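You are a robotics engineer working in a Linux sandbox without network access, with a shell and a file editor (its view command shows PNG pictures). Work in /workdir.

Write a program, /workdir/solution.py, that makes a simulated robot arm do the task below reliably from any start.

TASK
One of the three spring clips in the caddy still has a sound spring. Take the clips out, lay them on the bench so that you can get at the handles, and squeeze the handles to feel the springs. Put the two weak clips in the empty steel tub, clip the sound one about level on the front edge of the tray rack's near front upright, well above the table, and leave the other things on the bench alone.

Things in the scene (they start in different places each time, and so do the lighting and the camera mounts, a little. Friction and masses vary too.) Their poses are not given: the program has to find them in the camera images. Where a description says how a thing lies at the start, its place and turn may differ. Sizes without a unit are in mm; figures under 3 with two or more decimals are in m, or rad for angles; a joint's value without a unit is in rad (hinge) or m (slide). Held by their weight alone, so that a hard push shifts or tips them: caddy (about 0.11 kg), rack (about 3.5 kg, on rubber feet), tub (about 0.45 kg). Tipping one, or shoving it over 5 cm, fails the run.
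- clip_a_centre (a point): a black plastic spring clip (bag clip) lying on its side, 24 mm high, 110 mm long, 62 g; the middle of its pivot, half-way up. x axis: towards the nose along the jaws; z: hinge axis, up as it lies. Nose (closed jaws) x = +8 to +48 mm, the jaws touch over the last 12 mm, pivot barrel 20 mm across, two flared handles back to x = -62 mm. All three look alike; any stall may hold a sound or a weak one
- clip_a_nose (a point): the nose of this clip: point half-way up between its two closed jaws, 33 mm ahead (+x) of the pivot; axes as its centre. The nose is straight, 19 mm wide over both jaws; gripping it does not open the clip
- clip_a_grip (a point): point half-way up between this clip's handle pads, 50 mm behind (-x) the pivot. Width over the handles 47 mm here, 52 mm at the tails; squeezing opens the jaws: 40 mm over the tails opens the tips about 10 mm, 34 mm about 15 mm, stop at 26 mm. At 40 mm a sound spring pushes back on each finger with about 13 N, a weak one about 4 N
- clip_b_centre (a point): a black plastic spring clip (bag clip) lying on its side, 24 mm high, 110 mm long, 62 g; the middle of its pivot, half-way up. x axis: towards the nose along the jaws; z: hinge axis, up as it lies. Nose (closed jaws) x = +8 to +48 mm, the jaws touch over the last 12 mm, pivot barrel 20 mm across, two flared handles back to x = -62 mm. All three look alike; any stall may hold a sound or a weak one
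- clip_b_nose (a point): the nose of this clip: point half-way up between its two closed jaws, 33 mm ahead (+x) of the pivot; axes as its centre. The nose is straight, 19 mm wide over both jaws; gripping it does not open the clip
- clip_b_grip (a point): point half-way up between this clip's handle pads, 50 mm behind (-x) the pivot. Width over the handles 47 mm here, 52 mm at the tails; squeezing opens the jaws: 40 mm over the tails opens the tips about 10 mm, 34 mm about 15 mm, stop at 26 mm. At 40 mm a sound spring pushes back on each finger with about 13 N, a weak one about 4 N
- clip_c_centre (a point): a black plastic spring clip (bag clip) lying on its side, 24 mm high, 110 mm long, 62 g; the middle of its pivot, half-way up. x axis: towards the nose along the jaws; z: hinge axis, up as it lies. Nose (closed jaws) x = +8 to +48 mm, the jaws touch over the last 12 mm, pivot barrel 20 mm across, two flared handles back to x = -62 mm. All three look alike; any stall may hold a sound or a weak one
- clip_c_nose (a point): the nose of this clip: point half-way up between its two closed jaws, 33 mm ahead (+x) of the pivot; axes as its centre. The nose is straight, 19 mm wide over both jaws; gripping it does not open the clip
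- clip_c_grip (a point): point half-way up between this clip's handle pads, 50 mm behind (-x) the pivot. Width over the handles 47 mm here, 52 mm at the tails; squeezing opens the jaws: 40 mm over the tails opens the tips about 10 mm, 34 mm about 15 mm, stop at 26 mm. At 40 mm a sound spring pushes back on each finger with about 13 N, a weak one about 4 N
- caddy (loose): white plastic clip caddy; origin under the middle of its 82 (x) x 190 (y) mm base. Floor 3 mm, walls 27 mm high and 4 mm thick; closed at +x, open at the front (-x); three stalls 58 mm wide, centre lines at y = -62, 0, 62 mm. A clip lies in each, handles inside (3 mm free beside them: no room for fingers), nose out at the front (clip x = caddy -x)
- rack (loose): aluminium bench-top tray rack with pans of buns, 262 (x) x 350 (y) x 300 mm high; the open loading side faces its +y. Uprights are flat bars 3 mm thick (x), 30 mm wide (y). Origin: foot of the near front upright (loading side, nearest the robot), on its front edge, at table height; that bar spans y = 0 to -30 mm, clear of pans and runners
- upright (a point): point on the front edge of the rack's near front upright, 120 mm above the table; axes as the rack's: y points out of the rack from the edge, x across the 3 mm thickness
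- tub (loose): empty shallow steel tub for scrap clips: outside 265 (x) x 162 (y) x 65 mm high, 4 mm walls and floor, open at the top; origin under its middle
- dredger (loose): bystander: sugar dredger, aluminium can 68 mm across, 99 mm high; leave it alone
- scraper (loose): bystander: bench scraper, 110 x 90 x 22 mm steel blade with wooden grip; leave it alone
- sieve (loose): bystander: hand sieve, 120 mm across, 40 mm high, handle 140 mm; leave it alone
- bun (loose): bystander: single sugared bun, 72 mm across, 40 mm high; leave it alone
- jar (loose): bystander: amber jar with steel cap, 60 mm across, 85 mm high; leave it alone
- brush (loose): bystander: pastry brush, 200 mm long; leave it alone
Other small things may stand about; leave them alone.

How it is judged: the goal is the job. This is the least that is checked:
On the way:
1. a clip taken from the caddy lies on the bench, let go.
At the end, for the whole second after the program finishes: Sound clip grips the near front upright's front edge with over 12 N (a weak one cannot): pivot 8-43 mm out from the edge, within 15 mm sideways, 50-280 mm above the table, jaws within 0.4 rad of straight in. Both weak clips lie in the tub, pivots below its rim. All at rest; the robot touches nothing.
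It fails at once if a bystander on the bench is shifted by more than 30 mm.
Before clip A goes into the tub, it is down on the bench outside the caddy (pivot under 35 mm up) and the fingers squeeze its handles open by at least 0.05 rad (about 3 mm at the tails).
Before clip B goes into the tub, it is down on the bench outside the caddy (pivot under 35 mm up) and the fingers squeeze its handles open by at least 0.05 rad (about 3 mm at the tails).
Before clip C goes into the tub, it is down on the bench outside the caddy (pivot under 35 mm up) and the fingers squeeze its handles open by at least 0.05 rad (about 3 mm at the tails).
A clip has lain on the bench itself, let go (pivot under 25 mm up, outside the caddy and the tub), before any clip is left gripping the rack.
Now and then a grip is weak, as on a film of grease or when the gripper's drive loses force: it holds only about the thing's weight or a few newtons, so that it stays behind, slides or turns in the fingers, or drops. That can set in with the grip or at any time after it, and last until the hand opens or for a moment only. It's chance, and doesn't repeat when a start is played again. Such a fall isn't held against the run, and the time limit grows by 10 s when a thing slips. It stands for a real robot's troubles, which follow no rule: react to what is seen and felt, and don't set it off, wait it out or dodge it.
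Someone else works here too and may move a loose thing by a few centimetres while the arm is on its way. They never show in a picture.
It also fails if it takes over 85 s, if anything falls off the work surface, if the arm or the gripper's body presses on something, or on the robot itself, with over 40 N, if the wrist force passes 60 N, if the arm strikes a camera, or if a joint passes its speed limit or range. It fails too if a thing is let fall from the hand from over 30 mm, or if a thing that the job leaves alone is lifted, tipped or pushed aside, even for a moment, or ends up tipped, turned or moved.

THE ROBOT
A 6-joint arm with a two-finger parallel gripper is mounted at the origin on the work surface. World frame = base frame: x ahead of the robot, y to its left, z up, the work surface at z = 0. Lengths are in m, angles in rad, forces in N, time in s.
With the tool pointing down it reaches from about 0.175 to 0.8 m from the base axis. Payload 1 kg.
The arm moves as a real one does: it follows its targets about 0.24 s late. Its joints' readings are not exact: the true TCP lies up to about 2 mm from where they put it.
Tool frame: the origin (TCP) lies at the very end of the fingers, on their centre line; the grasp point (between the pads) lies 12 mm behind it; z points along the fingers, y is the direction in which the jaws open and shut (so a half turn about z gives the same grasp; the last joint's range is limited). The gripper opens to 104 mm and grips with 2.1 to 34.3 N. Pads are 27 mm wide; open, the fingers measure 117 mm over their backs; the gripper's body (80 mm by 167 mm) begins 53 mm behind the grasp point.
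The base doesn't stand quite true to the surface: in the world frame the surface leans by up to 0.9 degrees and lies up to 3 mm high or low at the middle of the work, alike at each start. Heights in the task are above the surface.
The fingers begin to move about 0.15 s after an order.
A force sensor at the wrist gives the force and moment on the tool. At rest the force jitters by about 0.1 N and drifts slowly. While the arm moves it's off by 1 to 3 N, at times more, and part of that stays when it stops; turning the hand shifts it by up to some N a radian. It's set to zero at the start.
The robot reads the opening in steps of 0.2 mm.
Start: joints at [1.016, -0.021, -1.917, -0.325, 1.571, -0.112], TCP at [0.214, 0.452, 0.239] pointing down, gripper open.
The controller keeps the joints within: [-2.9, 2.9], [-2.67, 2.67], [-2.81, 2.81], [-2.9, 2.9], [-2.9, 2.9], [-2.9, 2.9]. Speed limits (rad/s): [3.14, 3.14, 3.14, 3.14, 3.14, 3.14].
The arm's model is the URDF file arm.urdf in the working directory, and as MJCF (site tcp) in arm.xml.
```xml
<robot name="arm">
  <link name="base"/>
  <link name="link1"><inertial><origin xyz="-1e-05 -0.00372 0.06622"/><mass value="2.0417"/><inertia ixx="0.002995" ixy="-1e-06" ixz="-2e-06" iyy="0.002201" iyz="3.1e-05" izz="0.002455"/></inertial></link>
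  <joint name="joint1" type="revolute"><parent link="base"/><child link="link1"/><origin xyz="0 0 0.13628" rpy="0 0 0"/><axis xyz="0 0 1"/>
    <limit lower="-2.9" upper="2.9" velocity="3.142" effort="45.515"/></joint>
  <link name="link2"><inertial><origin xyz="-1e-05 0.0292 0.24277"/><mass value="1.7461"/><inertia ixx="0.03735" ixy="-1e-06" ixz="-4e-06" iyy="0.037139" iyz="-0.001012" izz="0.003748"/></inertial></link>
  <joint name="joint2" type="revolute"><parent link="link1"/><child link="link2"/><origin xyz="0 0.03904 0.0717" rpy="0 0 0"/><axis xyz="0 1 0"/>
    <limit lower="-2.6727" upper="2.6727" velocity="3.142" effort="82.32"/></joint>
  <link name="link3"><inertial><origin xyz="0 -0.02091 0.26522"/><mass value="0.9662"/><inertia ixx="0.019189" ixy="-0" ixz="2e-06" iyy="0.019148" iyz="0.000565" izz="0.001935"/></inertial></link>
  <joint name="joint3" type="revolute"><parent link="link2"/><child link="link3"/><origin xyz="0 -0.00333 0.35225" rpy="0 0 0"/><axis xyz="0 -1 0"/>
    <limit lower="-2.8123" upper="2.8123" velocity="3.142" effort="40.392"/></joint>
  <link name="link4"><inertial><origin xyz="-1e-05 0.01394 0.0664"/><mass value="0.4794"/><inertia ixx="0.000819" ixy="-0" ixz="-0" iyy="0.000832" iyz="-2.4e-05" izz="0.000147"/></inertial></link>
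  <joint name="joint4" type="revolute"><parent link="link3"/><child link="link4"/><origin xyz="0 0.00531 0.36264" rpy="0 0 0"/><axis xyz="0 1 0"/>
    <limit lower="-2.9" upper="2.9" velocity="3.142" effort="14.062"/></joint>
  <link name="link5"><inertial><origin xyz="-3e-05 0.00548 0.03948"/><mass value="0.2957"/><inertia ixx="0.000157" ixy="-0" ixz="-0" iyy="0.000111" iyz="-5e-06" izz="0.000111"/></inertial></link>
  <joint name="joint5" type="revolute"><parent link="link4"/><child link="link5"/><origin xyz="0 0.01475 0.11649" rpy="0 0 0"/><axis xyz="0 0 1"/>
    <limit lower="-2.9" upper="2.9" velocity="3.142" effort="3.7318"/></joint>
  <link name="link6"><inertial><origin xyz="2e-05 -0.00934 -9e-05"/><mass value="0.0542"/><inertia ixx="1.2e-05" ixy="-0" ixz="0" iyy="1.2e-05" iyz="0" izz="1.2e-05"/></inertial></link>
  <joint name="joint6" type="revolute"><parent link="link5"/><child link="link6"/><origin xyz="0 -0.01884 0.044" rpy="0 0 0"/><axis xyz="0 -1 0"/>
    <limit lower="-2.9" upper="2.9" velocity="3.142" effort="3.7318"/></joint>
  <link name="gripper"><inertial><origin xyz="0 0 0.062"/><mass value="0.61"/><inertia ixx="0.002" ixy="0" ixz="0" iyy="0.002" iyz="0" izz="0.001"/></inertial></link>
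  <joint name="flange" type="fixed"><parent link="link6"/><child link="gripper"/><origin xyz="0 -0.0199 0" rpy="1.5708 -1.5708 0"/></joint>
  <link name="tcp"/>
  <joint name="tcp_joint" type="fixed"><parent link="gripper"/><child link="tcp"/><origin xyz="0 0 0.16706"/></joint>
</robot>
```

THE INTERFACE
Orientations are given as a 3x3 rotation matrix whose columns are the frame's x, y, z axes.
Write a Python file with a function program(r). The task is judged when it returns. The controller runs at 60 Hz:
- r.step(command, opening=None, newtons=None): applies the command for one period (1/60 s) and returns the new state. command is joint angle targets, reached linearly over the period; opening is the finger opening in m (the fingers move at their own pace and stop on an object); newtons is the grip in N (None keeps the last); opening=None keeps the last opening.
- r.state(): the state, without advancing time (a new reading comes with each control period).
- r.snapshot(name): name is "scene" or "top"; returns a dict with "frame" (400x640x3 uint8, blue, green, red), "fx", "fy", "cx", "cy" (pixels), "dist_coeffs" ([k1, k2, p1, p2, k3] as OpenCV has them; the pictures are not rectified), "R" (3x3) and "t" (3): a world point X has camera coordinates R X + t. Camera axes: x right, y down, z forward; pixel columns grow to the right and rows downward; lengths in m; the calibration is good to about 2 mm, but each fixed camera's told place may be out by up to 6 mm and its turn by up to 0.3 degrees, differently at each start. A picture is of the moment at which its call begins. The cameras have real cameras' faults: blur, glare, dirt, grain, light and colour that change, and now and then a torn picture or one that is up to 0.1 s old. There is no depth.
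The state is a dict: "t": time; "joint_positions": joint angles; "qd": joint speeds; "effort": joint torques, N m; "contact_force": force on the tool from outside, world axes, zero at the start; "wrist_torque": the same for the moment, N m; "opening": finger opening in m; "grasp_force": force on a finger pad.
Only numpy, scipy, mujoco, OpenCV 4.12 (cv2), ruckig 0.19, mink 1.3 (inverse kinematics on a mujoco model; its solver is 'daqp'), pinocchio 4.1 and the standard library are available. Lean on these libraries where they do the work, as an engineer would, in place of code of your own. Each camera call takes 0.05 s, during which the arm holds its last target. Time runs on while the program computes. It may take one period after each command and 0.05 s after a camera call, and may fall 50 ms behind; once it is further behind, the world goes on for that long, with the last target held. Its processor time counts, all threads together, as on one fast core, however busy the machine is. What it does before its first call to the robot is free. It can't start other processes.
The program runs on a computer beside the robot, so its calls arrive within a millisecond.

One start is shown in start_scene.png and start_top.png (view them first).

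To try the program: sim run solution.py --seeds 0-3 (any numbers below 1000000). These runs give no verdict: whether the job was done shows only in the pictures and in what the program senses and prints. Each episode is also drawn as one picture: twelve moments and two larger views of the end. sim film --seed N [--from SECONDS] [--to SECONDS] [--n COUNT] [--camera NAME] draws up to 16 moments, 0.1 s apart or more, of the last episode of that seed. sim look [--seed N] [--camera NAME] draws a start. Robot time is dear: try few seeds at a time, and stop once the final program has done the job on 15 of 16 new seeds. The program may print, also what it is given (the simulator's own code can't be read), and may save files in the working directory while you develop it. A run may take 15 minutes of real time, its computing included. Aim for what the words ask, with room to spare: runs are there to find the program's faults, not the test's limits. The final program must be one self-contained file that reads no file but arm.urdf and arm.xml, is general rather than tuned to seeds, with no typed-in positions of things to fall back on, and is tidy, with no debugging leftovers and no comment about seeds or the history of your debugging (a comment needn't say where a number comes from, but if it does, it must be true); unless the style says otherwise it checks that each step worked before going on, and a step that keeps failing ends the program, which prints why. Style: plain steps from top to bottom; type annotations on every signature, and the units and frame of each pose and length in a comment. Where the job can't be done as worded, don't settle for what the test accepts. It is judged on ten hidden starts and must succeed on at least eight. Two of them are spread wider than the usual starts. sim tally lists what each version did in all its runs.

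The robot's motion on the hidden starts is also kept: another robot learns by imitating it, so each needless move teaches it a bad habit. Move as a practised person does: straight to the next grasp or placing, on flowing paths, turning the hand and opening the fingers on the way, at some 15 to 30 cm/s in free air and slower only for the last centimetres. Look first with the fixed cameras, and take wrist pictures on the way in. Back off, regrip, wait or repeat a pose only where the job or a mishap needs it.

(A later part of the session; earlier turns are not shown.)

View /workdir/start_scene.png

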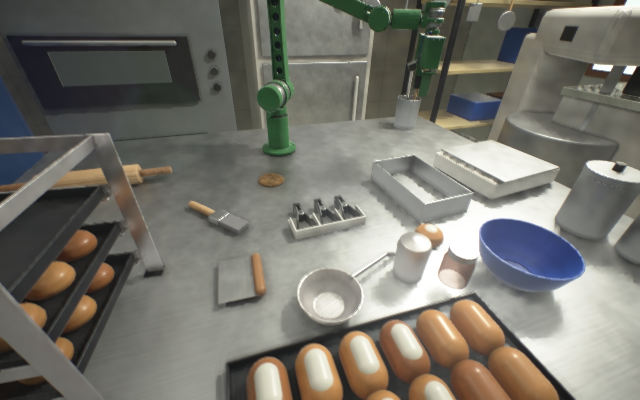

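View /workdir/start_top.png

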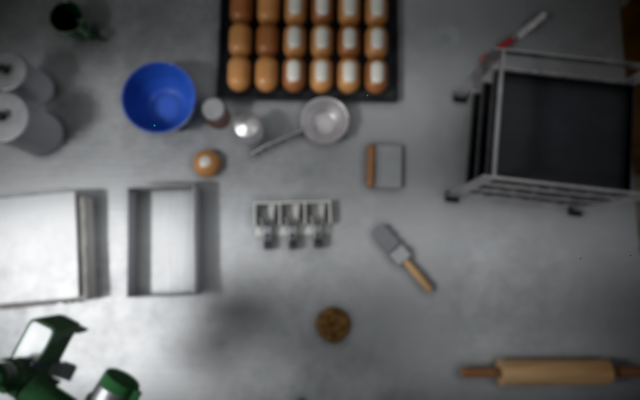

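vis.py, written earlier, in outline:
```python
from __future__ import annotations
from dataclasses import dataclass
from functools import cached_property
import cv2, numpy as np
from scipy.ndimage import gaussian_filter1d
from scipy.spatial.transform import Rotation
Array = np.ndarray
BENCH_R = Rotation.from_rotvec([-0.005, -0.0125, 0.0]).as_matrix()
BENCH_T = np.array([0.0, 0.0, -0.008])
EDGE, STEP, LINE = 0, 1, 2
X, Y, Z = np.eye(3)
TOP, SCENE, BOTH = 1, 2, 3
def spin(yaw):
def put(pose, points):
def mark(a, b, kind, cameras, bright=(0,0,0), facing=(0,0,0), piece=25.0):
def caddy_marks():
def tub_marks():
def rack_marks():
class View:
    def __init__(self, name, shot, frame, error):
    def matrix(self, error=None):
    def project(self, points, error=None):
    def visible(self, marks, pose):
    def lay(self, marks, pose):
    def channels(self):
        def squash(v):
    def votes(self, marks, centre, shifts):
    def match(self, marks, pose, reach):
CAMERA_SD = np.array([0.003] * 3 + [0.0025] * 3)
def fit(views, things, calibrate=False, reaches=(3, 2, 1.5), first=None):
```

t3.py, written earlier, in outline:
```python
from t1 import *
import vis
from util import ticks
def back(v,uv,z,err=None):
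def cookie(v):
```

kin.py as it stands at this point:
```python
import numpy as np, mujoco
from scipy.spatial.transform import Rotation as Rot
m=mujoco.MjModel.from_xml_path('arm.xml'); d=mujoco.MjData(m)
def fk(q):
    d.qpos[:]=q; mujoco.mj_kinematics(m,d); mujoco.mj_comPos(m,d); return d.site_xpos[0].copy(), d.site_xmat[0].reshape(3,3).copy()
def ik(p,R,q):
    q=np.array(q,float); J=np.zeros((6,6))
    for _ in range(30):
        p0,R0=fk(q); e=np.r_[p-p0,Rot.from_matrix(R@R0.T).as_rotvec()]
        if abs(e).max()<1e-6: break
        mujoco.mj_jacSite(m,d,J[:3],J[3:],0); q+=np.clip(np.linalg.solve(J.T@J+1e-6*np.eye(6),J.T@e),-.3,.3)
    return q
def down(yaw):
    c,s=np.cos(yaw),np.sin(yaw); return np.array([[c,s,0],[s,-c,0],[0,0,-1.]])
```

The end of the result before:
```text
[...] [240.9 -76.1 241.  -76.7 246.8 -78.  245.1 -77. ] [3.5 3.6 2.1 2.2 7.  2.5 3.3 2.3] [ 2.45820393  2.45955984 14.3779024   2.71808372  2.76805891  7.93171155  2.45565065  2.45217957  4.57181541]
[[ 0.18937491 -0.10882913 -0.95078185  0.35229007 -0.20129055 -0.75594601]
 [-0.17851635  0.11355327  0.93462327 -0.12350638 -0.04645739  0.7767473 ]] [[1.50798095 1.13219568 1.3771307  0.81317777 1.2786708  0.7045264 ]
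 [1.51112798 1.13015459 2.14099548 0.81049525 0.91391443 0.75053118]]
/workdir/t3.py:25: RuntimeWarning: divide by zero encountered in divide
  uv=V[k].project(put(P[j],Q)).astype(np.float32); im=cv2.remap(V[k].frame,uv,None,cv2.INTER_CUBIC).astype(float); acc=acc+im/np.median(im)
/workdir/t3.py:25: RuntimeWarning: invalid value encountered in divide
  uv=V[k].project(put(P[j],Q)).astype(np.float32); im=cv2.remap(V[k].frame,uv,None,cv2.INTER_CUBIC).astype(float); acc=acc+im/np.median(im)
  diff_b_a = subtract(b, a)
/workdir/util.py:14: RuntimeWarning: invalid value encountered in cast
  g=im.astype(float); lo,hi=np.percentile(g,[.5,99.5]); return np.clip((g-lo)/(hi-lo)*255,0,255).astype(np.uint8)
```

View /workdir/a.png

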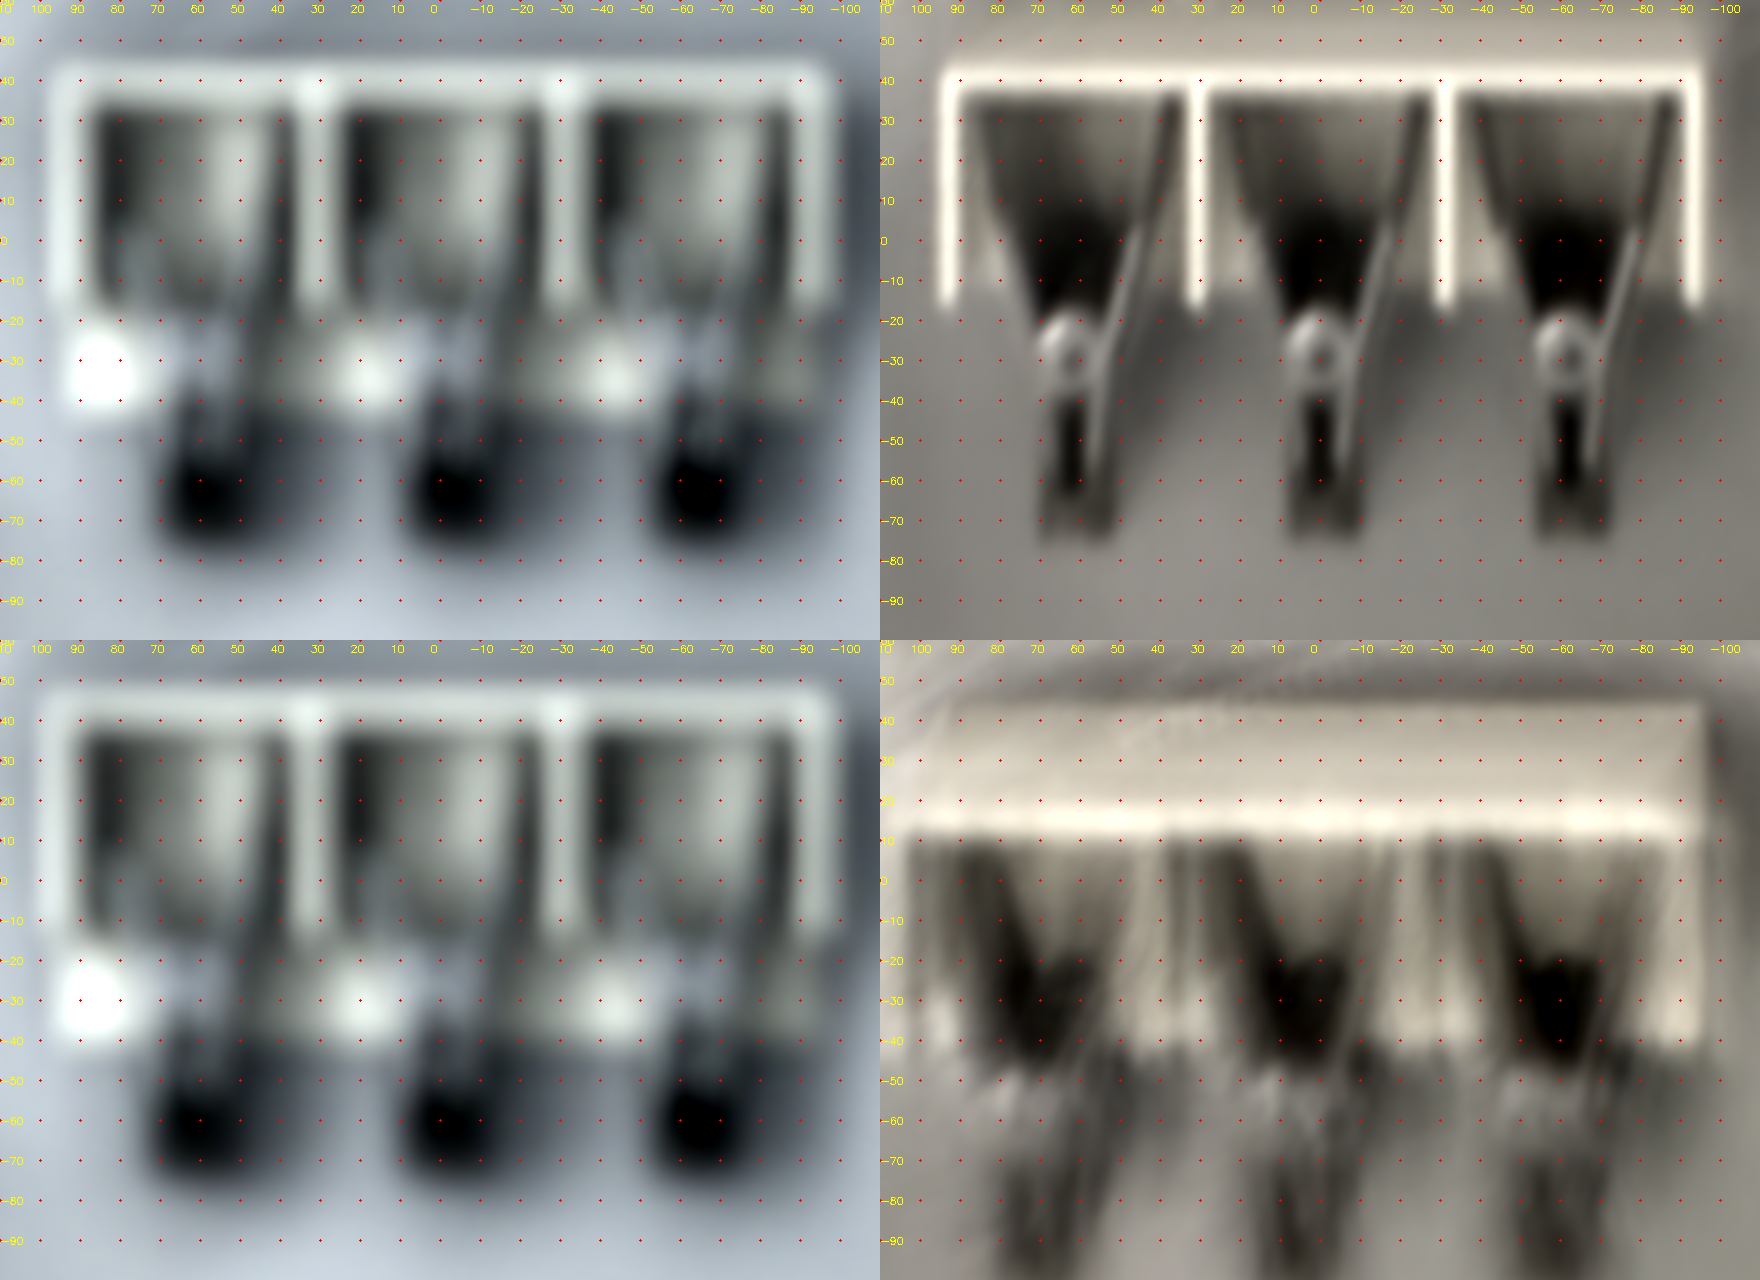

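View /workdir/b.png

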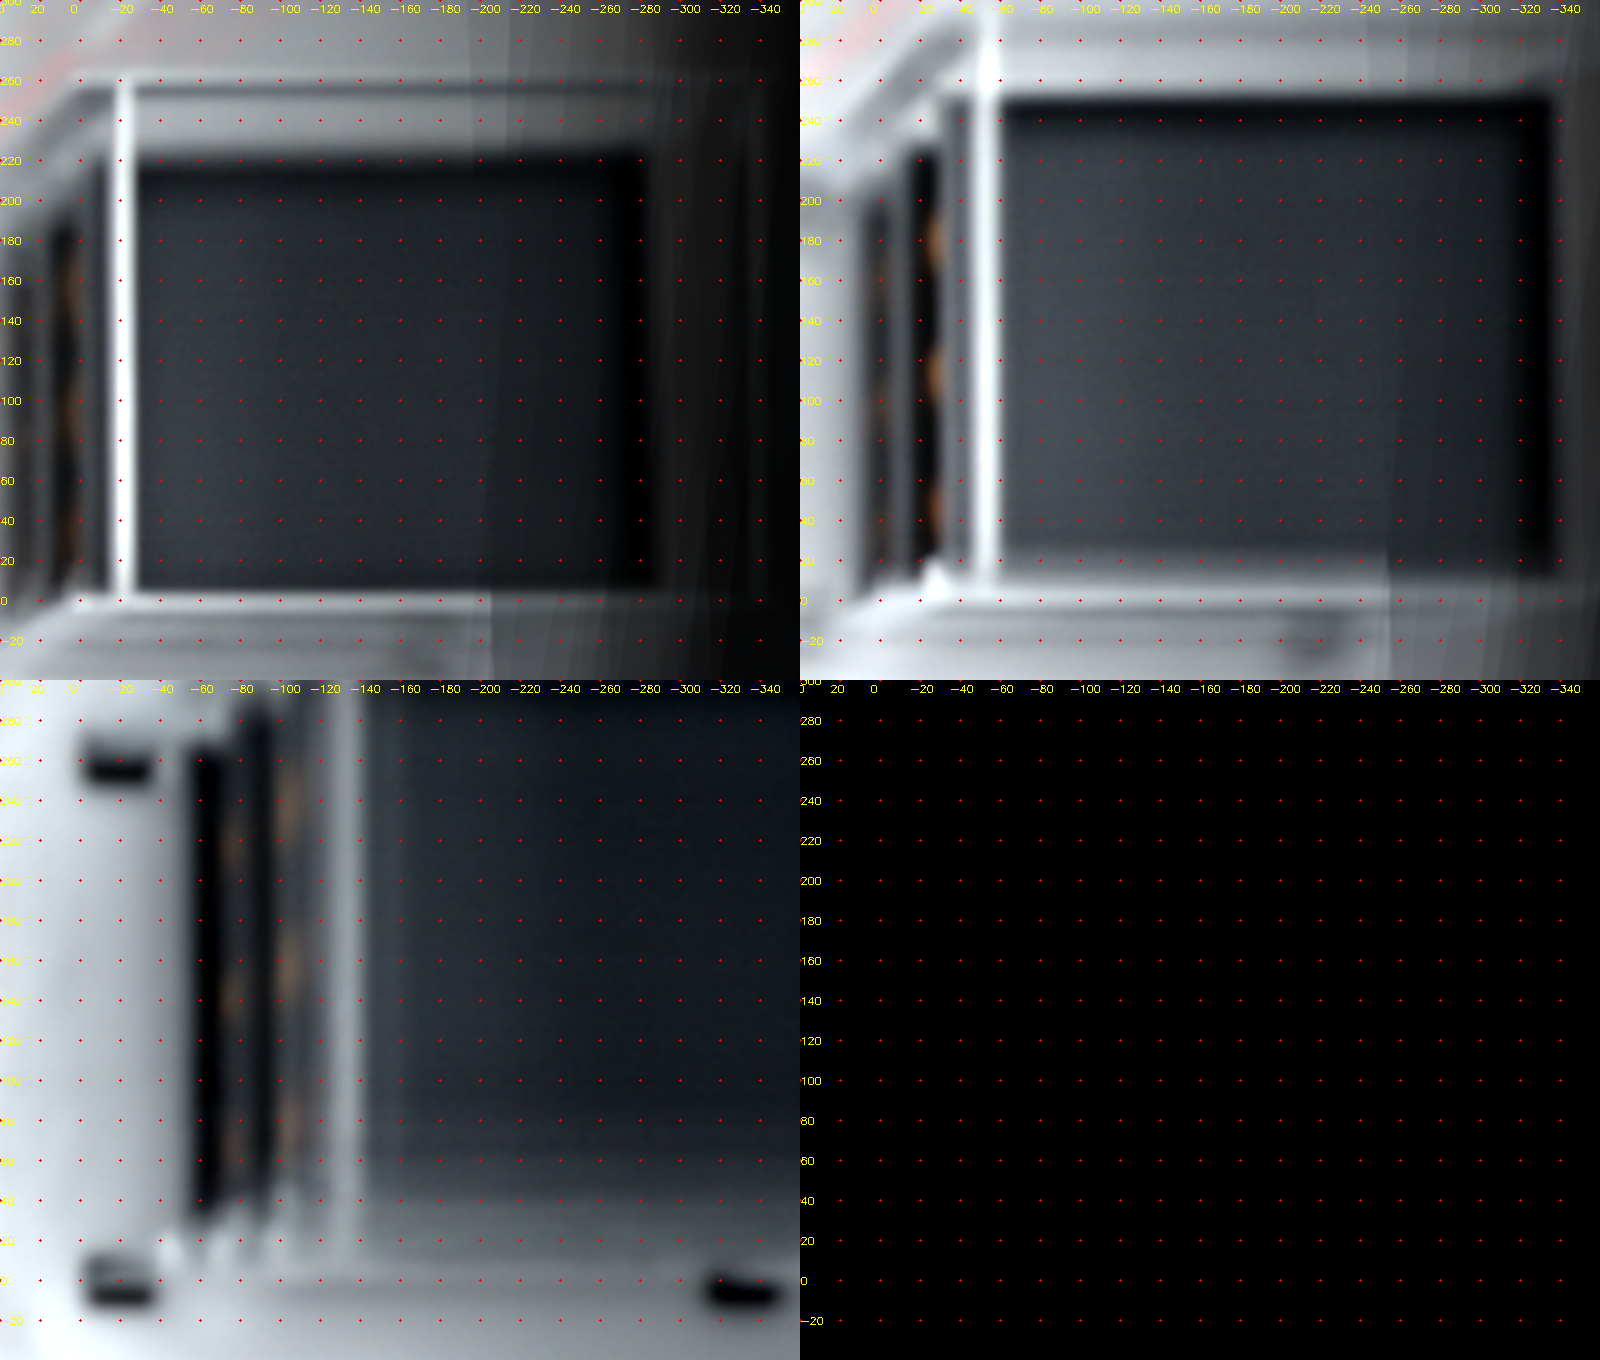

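```bash
cd /workdir; cat > t4.py <<'E'
import vis, numpy as np, pickle
om=vis.mark; G=[]
def mk(a,b,*x,**k):
    m=om(a,b,*x,**k); G.append((a,b,x[0])); return np.c_[m,np.full(len(m),len(G)-1)]
vis.mark=mk
from t3 import *
import collections
R=collections.defaultdict(list); C=[]
for s in range(24):
    V=views(s); th=[(MK[n],r2[s][n][0]) for n in MK]
    P,sc=fit(V,th,True,(3,3,2,2,1.5),first=[r2[s][n] for n in MK])
    C.append(np.ravel([back(v,cookie(v),.006,e)[:2] for v in V for e in (np.zeros(6),None)])*1000)
    for k,v in enumerate(V):
        for (m,_),p in zip(th,P):
            vm=v.visible(m,p); pts,nrm,tg,w,ins=v.match(m,p,3); uv=v.project(put(p,pts)); miss=tg-(uv*nrm).sum(1)
            J=np.stack([((v.project(put(p,pts+1e-3*e))-uv)*nrm).sum(1) for e in np.eye(3)],1)
            for i in np.where(ins)[0]:
                R[(int(vm[i,14]),k)].append((miss[i],w[i],*J[i]))
for (g,k),a in sorted(R.items()):
    a=np.array(a); ax=np.argmax(np.median(abs(a[:,2:]),0)); ok=a[:,1]>.3
    if ok.sum()<3: continue
    mm=(a[:,0]/a[:,2+ax])[ok]
    print(G[g],'TS'[k],'xyz'[ax],'med %.1f mm  iqr/1.35 %.1f mm  w %.2f  px/mm'%(np.median(mm),np.subtract(*np.percentile(mm,[75,25]))/1.35,a[:,1].mean()),np.median(a[:,2:]*np.sign(a[:,2+ax:3+ax]),0).round(2))
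print(np.mean(C,0).round(1),np.std(C,0).round(1))
E
python t4.py
```

```text
((39, -93, 27), (39, 93, 27), 2) T x med 0.4 mm  iqr/1.35 0.6 mm  w 0.80  px/mm [ 0.4  -0.    0.07]
((37, -91, 27), (37, 91, 27), 1) S z med 0.5 mm  iqr/1.35 0.5 mm  w 0.90  px/mm [-0.29  0.    0.32]
((41, -95, 0), (41, 95, 0), 0) S z med 0.1 mm  iqr/1.35 0.7 mm  w 0.75  px/mm [-0.3  0.   0.3]
((-18, -93, 27), (34, -93, 27), 2) T y med 0.7 mm  iqr/1.35 0.5 mm  w 0.86  px/mm [ 0.    0.41 -0.01]
((-18, -93, 27), (34, -93, 27), 2) S y med -0.3 mm  iqr/1.35 0.3 mm  w 0.95  px/mm [-0.    0.41  0.06]
((-18, -31, 27), (34, -31, 27), 2) T y med 0.3 mm  iqr/1.35 0.4 mm  w 0.87  px/mm [-0.    0.41  0.01]
((-18, -31, 27), (34, -31, 27), 2) S y med -0.1 mm  iqr/1.35 0.3 mm  w 0.95  px/mm [-0.    0.39  0.12]
((-18, 31, 27), (34, 31, 27), 2) T y med -0.0 mm  iqr/1.35 0.4 mm  w 0.87  px/mm [0.   0.41 0.03]
((-18, 31, 27), (34, 31, 27), 2) S y med -0.2 mm  iqr/1.35 0.2 mm  w 0.96  px/mm [-0.    0.37  0.16]
((-18, 93, 27), (34, 93, 27), 2) T y med 0.1 mm  iqr/1.35 0.5 mm  w 0.82  px/mm [0.   0.41 0.05]
((-18, 93, 27), (34, 93, 27), 2) S y med -0.1 mm  iqr/1.35 0.4 mm  w 0.94  px/mm [-0.    0.35  0.2 ]
((-130, -79, 65), (130, -79, 65), 2) T y med -0.3 mm  iqr/1.35 0.8 mm  w 0.66  px/mm [0.   0.43 0.1 ]
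((-130, -79, 65), (130, -79, 65), 2) S z med -1.2 mm  iqr/1.35 2.4 mm  w 0.75  px/mm [-0.    0.23  0.25]
((-130.5, -79, 65), (-130.5, 79, 65), 2) T x med -0.2 mm  iqr/1.35 1.7 mm  w 0.61  px/mm [ 0.44 -0.   -0.04]
((-130.5, -79, 65), (-130.5, 79, 65), 2) S z med -0.4 mm  iqr/1.35 1.0 mm  w 0.93  px/mm [-0.14  0.    0.26]
((-132.5, -79, 65), (-132.5, 79, 65), 0) T x med 0.1 mm  iqr/1.35 5.0 mm  w 0.66  px/mm [ 0.45 -0.   -0.05]
((-132.5, -79, 65), (-132.5, 79, 65), 0) S z med 1.8 mm  iqr/1.35 5.0 mm  w 0.88  px/mm [-0.14 -0.    0.26]
((-130, -81, 0), (130, -81, 0), 0) T y med 2.1 mm  iqr/1.35 2.6 mm  w 0.52  px/mm [-0.    0.41  0.09]
((-130, -81, 0), (130, -81, 0), 0) S y med 0.5 mm  iqr/1.35 1.1 mm  w 0.82  px/mm [-0.    0.24  0.22]
((-130, 79, 65), (130, 79, 65), 2) T y med 0.3 mm  iqr/1.35 1.0 mm  w 0.70  px/mm [0.   0.43 0.16]
((-130, 79, 65), (130, 79, 65), 2) S z med -0.7 mm  iqr/1.35 1.7 mm  w 0.83  px/mm [0.   0.19 0.28]
((130.5, -79, 65), (130.5, 79, 65), 2) T x med 0.5 mm  iqr/1.35 1.4 mm  w 0.64  px/mm [0.42 0.   0.06]
((130.5, -79, 65), (130.5, 79, 65), 2) S z med -0.3 mm  iqr/1.35 0.9 mm  w 0.93  px/mm [-0.23  0.    0.29]
((-130, 81, 65), (130, 81, 65), 0) T y med -6.4 mm  iqr/1.35 5.1 mm  w 0.67  px/mm [0.   0.43 0.16]
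((-130, 81, 65), (130, 81, 65), 0) S z med -2.6 mm  iqr/1.35 3.7 mm  w 0.79  px/mm [0.   0.19 0.28]
((132.5, -79, 65), (132.5, 79, 65), 0) T x med -4.4 mm  iqr/1.35 6.1 mm  w 0.64  px/mm [0.42 0.   0.06]
((132.5, -79, 0), (132.5, 79, 0), 0) S z med 1.5 mm  iqr/1.35 2.0 mm  w 0.77  px/mm [-0.24  0.    0.26]
((10, -22, 298), (249, -22, 298), 2) T y med -0.1 mm  iqr/1.35 0.4 mm  w 0.92  px/mm [-0.    0.52 -0.19]
((0, -30, 300), (0, -300, 300), 2) T x med -0.4 mm  iqr/1.35 0.8 mm  w 0.87  px/mm [0.53 0.   0.05]
((259, -30, 300), (259, -300, 300), 0) T x med 0.3 mm  iqr/1.35 1.1 mm  w 0.76  px/mm [0.49 0.   0.18]
((253, -60, 215), (253, -330, 215), 1) T x med -0.2 mm  iqr/1.35 0.9 mm  w 0.89  px/mm [ 0.45 -0.    0.15]
((20, -36, 50), (239, -36, 50), 1) T y med -5.5 mm  iqr/1.35 1.7 mm  w 0.66  px/mm [-0.    0.41 -0.13]
((0, 0, 15), (0, 0, 295), 0) S y med 0.4 mm  iqr/1.35 0.6 mm  w 0.76  px/mm [-0.13  0.54 -0.  ]
((1.5, -30, 15), (1.5, -30, 270), 0) S y med -0.6 mm  iqr/1.35 1.4 mm  w 0.62  px/mm [-0.16  0.55 -0.  ]
((259, 0, 15), (259, 0, 295), 0) S y med 0.1 mm  iqr/1.35 0.6 mm  w 0.76  px/mm [-0.34  0.82  0.  ]
((260.5, -30, 75), (260.5, -30, 120), 1) S y med -1.1 mm  iqr/1.35 1.3 mm  w 0.86  px/mm [-0.4   0.77 -0.  ]
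((260.5, -30, 150), (260.5, -30, 195), 1) S y med -0.4 mm  iqr/1.35 1.1 mm  w 0.74  px/mm [-0.46  0.87 -0.  ]
((260.5, -30, 225), (260.5, -30, 275), 1) S y med -0.6 mm  iqr/1.35 1.1 mm  w 0.84  px/mm [-0.5   0.96 -0.  ]
((-1.5, 0, 300), (-1.5, -250, 300), 1) S z med 2.7 mm  iqr/1.35 1.5 mm  w 0.87  px/mm [-0.18  0.    0.6 ]
((257.5, -30, 300), (257.5, -250, 300), 1) S z med 1.4 mm  iqr/1.35 0.9 mm  w 0.91  px/mm [-0.43  0.    0.84]
((260.5, -35, 278), (260.5, -250, 278), 1) S z med 0.0 mm  iqr/1.35 0.6 mm  w 0.86  px/mm [-0.45  0.    0.78]
((260.5, -35, 122), (260.5, -250, 122), 1) S x med -0.1 mm  iqr/1.35 0.4 mm  w 0.82  px/mm [ 0.55 -0.   -0.51]
((260.5, -35, 197), (260.5, -250, 197), 1) S z med -0.1 mm  iqr/1.35 0.3 mm  w 0.77  px/mm [-0.52  0.    0.62]
((257.5, -35, 68), (257.5, -250, 68), 1) S x med 1.1 mm  iqr/1.35 1.1 mm  w 0.93  px/mm [ 0.54 -0.   -0.44]
((257.5, -35, 143), (257.5, -250, 143), 1) S z med -1.2 mm  iqr/1.35 0.7 mm  w 0.91  px/mm [-0.54  0.    0.54]
((257.5, -35, 218), (257.5, -250, 218), 1) S z med -0.5 mm  iqr/1.35 0.5 mm  w 0.90  px/mm [-0.49  0.    0.66]
((10, 0, 0), (10, -30, 0), 1) S z med -1.2 mm  iqr/1.35 1.5 mm  w 0.83  px/mm [-0.29 -0.    0.33]
((-8, 2, 3), (8, 2, 3), 1) T y med -3.3 mm  iqr/1.35 1.0 mm  w 0.83  px/mm [-0.    0.41 -0.11]
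((-10, 0, 3), (-10, -30, 3), 1) T x med -3.6 mm  iqr/1.35 1.7 mm  w 0.87  px/mm [0.41 0.   0.03]
((269, 0, 0), (269, -30, 0), 1) S x med 3.3 mm  iqr/1.35 0.9 mm  w 0.88  px/mm [ 0.53  0.   -0.35]
((251, 2, 3), (267, 2, 3), 1) T y med -2.0 mm  iqr/1.35 1.4 mm  w 0.85  px/mm [-0.    0.39 -0.1 ]
((249, 0, 3), (249, -30, 3), 1) T x med -1.3 mm  iqr/1.35 1.7 mm  w 0.87  px/mm [0.38 0.   0.11]
[240.9 -76.1 241.  -76.7 246.8 -78.  245.1 -77. ] [3.5 3.6 2.1 2.2 7.  2.5 3.3 2.3]
```

```bash
cd /workdir; python -c "
from kin import *; import pickle
from scipy.signal import lfilter
from scipy.optimize import least_squares
log,pics=pickle.load(open('ex1.pkl','rb'))
t=np.array([l[2]['t'] for l in log]); g=lambda k:np.array([l[2][k] for l in log]); Q=np.array([l[1] for l in log]); q=g('joint_positions'); qd=g('qd')
print(abs(qd).max(0),t[abs(qd).argmax(0)], np.diff(t).max())
i=slice(500,740)
for j in (0,1,2,3,5):
  u=Q[i,j]-Q[500,j]; y=q[i,j]-Q[500,j]; tt=np.arange(len(u))
  def f(p):
    v=np.interp(tt-p[0]*60,tt,u)
    for T in p[1:]:
        a=np.exp(-1/60/abs(T)); v=lfilter([1-a],[1,-a],v)
    return v-y
  r=least_squares(f,[.05,.1,.08]); print(j,r.x.round(3),abs(r.fun).max().round(4))
k=(t>4.6)&(t<5.5); print(np.c_[t[k],g('opening')[k]*1000].round(2).T.tolist())
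k=(t>12.3)&(t<12.9); print(g('contact_force')[k].round(1).T.tolist())
k=(t>10.8)&(t<12.3); print(g('contact_force')[k].std(0),g('wrist_torque')[k].std(0))
k=(t>5.5)&(t<8); print(g('contact_force')[k].std(0),g('wrist_torque')[k].std(0))
k=(t>8.4)&(t<9.5); print(g('contact_force')[k].std(0),g('wrist_torque')[k].std(0))
for tt in (3.1,4.6,11,17,23,28): k=abs(t-tt)<.15; print(g('contact_force')[k].mean(0).round(2),g('wrist_torque')[k].mean(0).round(3))
"
```

```text
[1.15334052 1.46471472 1.21694864 1.57930022 0.70078761 2.97180077] [25.6833 19.2667 31.1833 19.2833 31.1333 31.1   ] 0.11670000000000069
0 [0.173 0.075 0.   ] 0.0682
1 [ 0.133  0.123 -0.   ] 0.0726
2 [0.183 0.085 0.001] 0.2186
3 [0.155 0.103 0.   ] 0.1457
5 [ 0.164  0.091 -0.   ] 0.3431
[[4.72, 4.73, 4.75, 4.77, 4.78, 4.8, 4.82, 4.83, 4.85, 4.87, 4.88, 4.9, 4.92, 4.93, 4.95, 4.97, 4.98, 5.0, 5.02, 5.03, 5.05, 5.07, 5.08, 5.1, 5.12, 5.13, 5.15, 5.17, 5.18, 5.2, 5.22, 5.23, 5.25, 5.27, 5.28, 5.3, 5.32, 5.33, 5.35, 5.37, 5.38, 5.4, 5.42, 5.43, 5.45, 5.47, 5.48], [103.73, 103.73, 103.73, 103.73, 103.73, 103.73, 103.73, 103.73, 103.73, 102.58, 100.51, 97.52, 94.07, 90.16, 86.02, 81.65, 77.28, 72.68, 68.08, 63.25, 58.65, 53.82, 49.22, 44.39, 39.56, 34.96, 30.13, 25.3, 20.47, 15.87, 11.27, 7.82, 5.52, 3.91, 2.76, 1.84, 1.38, 0.92, 0.69, 0.46, 0.46, 0.46, 0.46, 0.46, 0.46, 0.46, 0.46]]
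[[1.1, 1.2, 1.5, 1.4, 1.2, 1.1, 1.2, 1.1, 1.2, 0.8, 1.0, 1.0, 1.0, 1.0, 0.8, 0.6, 0.7, -0.7, -1.9, -3.0, -3.8, -4.6, -5.5, -6.1, -6.5, -6.7, -6.7, -6.6, -6.6, -6.6, -6.1, -3.7, -0.1, 2.0, 1.5], [0.6, 0.8, 0.9, 0.9, 0.9, 0.7, 0.7, 0.7, 0.8, 0.9, 1.0, 0.9, 0.9, 0.9, 0.9, 1.1, 1.1, 1.1, 0.8, 0.5, 0.2, -0.0, -0.4, -0.4, -0.4, -0.5, -0.5, -0.5, -0.4, -0.4, -0.4, -0.0, 0.4, 0.9, 0.3], [-0.3, -0.1, -0.1, 0.2, 0.3, 0.4, 0.4, 0.4, 0.3, 0.1, 0.0, 0.3, 0.2, -0.1, 0.0, 0.1, 0.4, 2.4, 3.6, 5.0, 5.9, 6.8, 8.0, 8.8, 9.4, 9.6, 9.5, 9.4, 9.5, 9.4, 9.1, 6.1, 2.6, 0.3, -0.1]]
[0.18200843 0.1782195  0.15124104] [0.00568483 0.0069198  0.0070056 ]
[0.05592279 0.05721319 0.07780478] [0.00532688 0.00523921 0.00540076]
[0.84498781 1.0336086  0.98154428] [0.02735802 0.02320874 0.00838146]
[0.57 0.97 0.06] [-0.034  0.004  0.006]
[-0.29 -0.49 -0.06] [ 0.008 -0.002 -0.012]
[0.85 1.09 0.17] [-0.04   0.017 -0.001]
[0.97 1.04 0.16] [-0.037  0.022  0.004]
[0.84 1.08 0.08] [-0.035  0.008 -0.006]
[ 1.11  0.93 -0.06] [-0.035  0.013  0.006]
```

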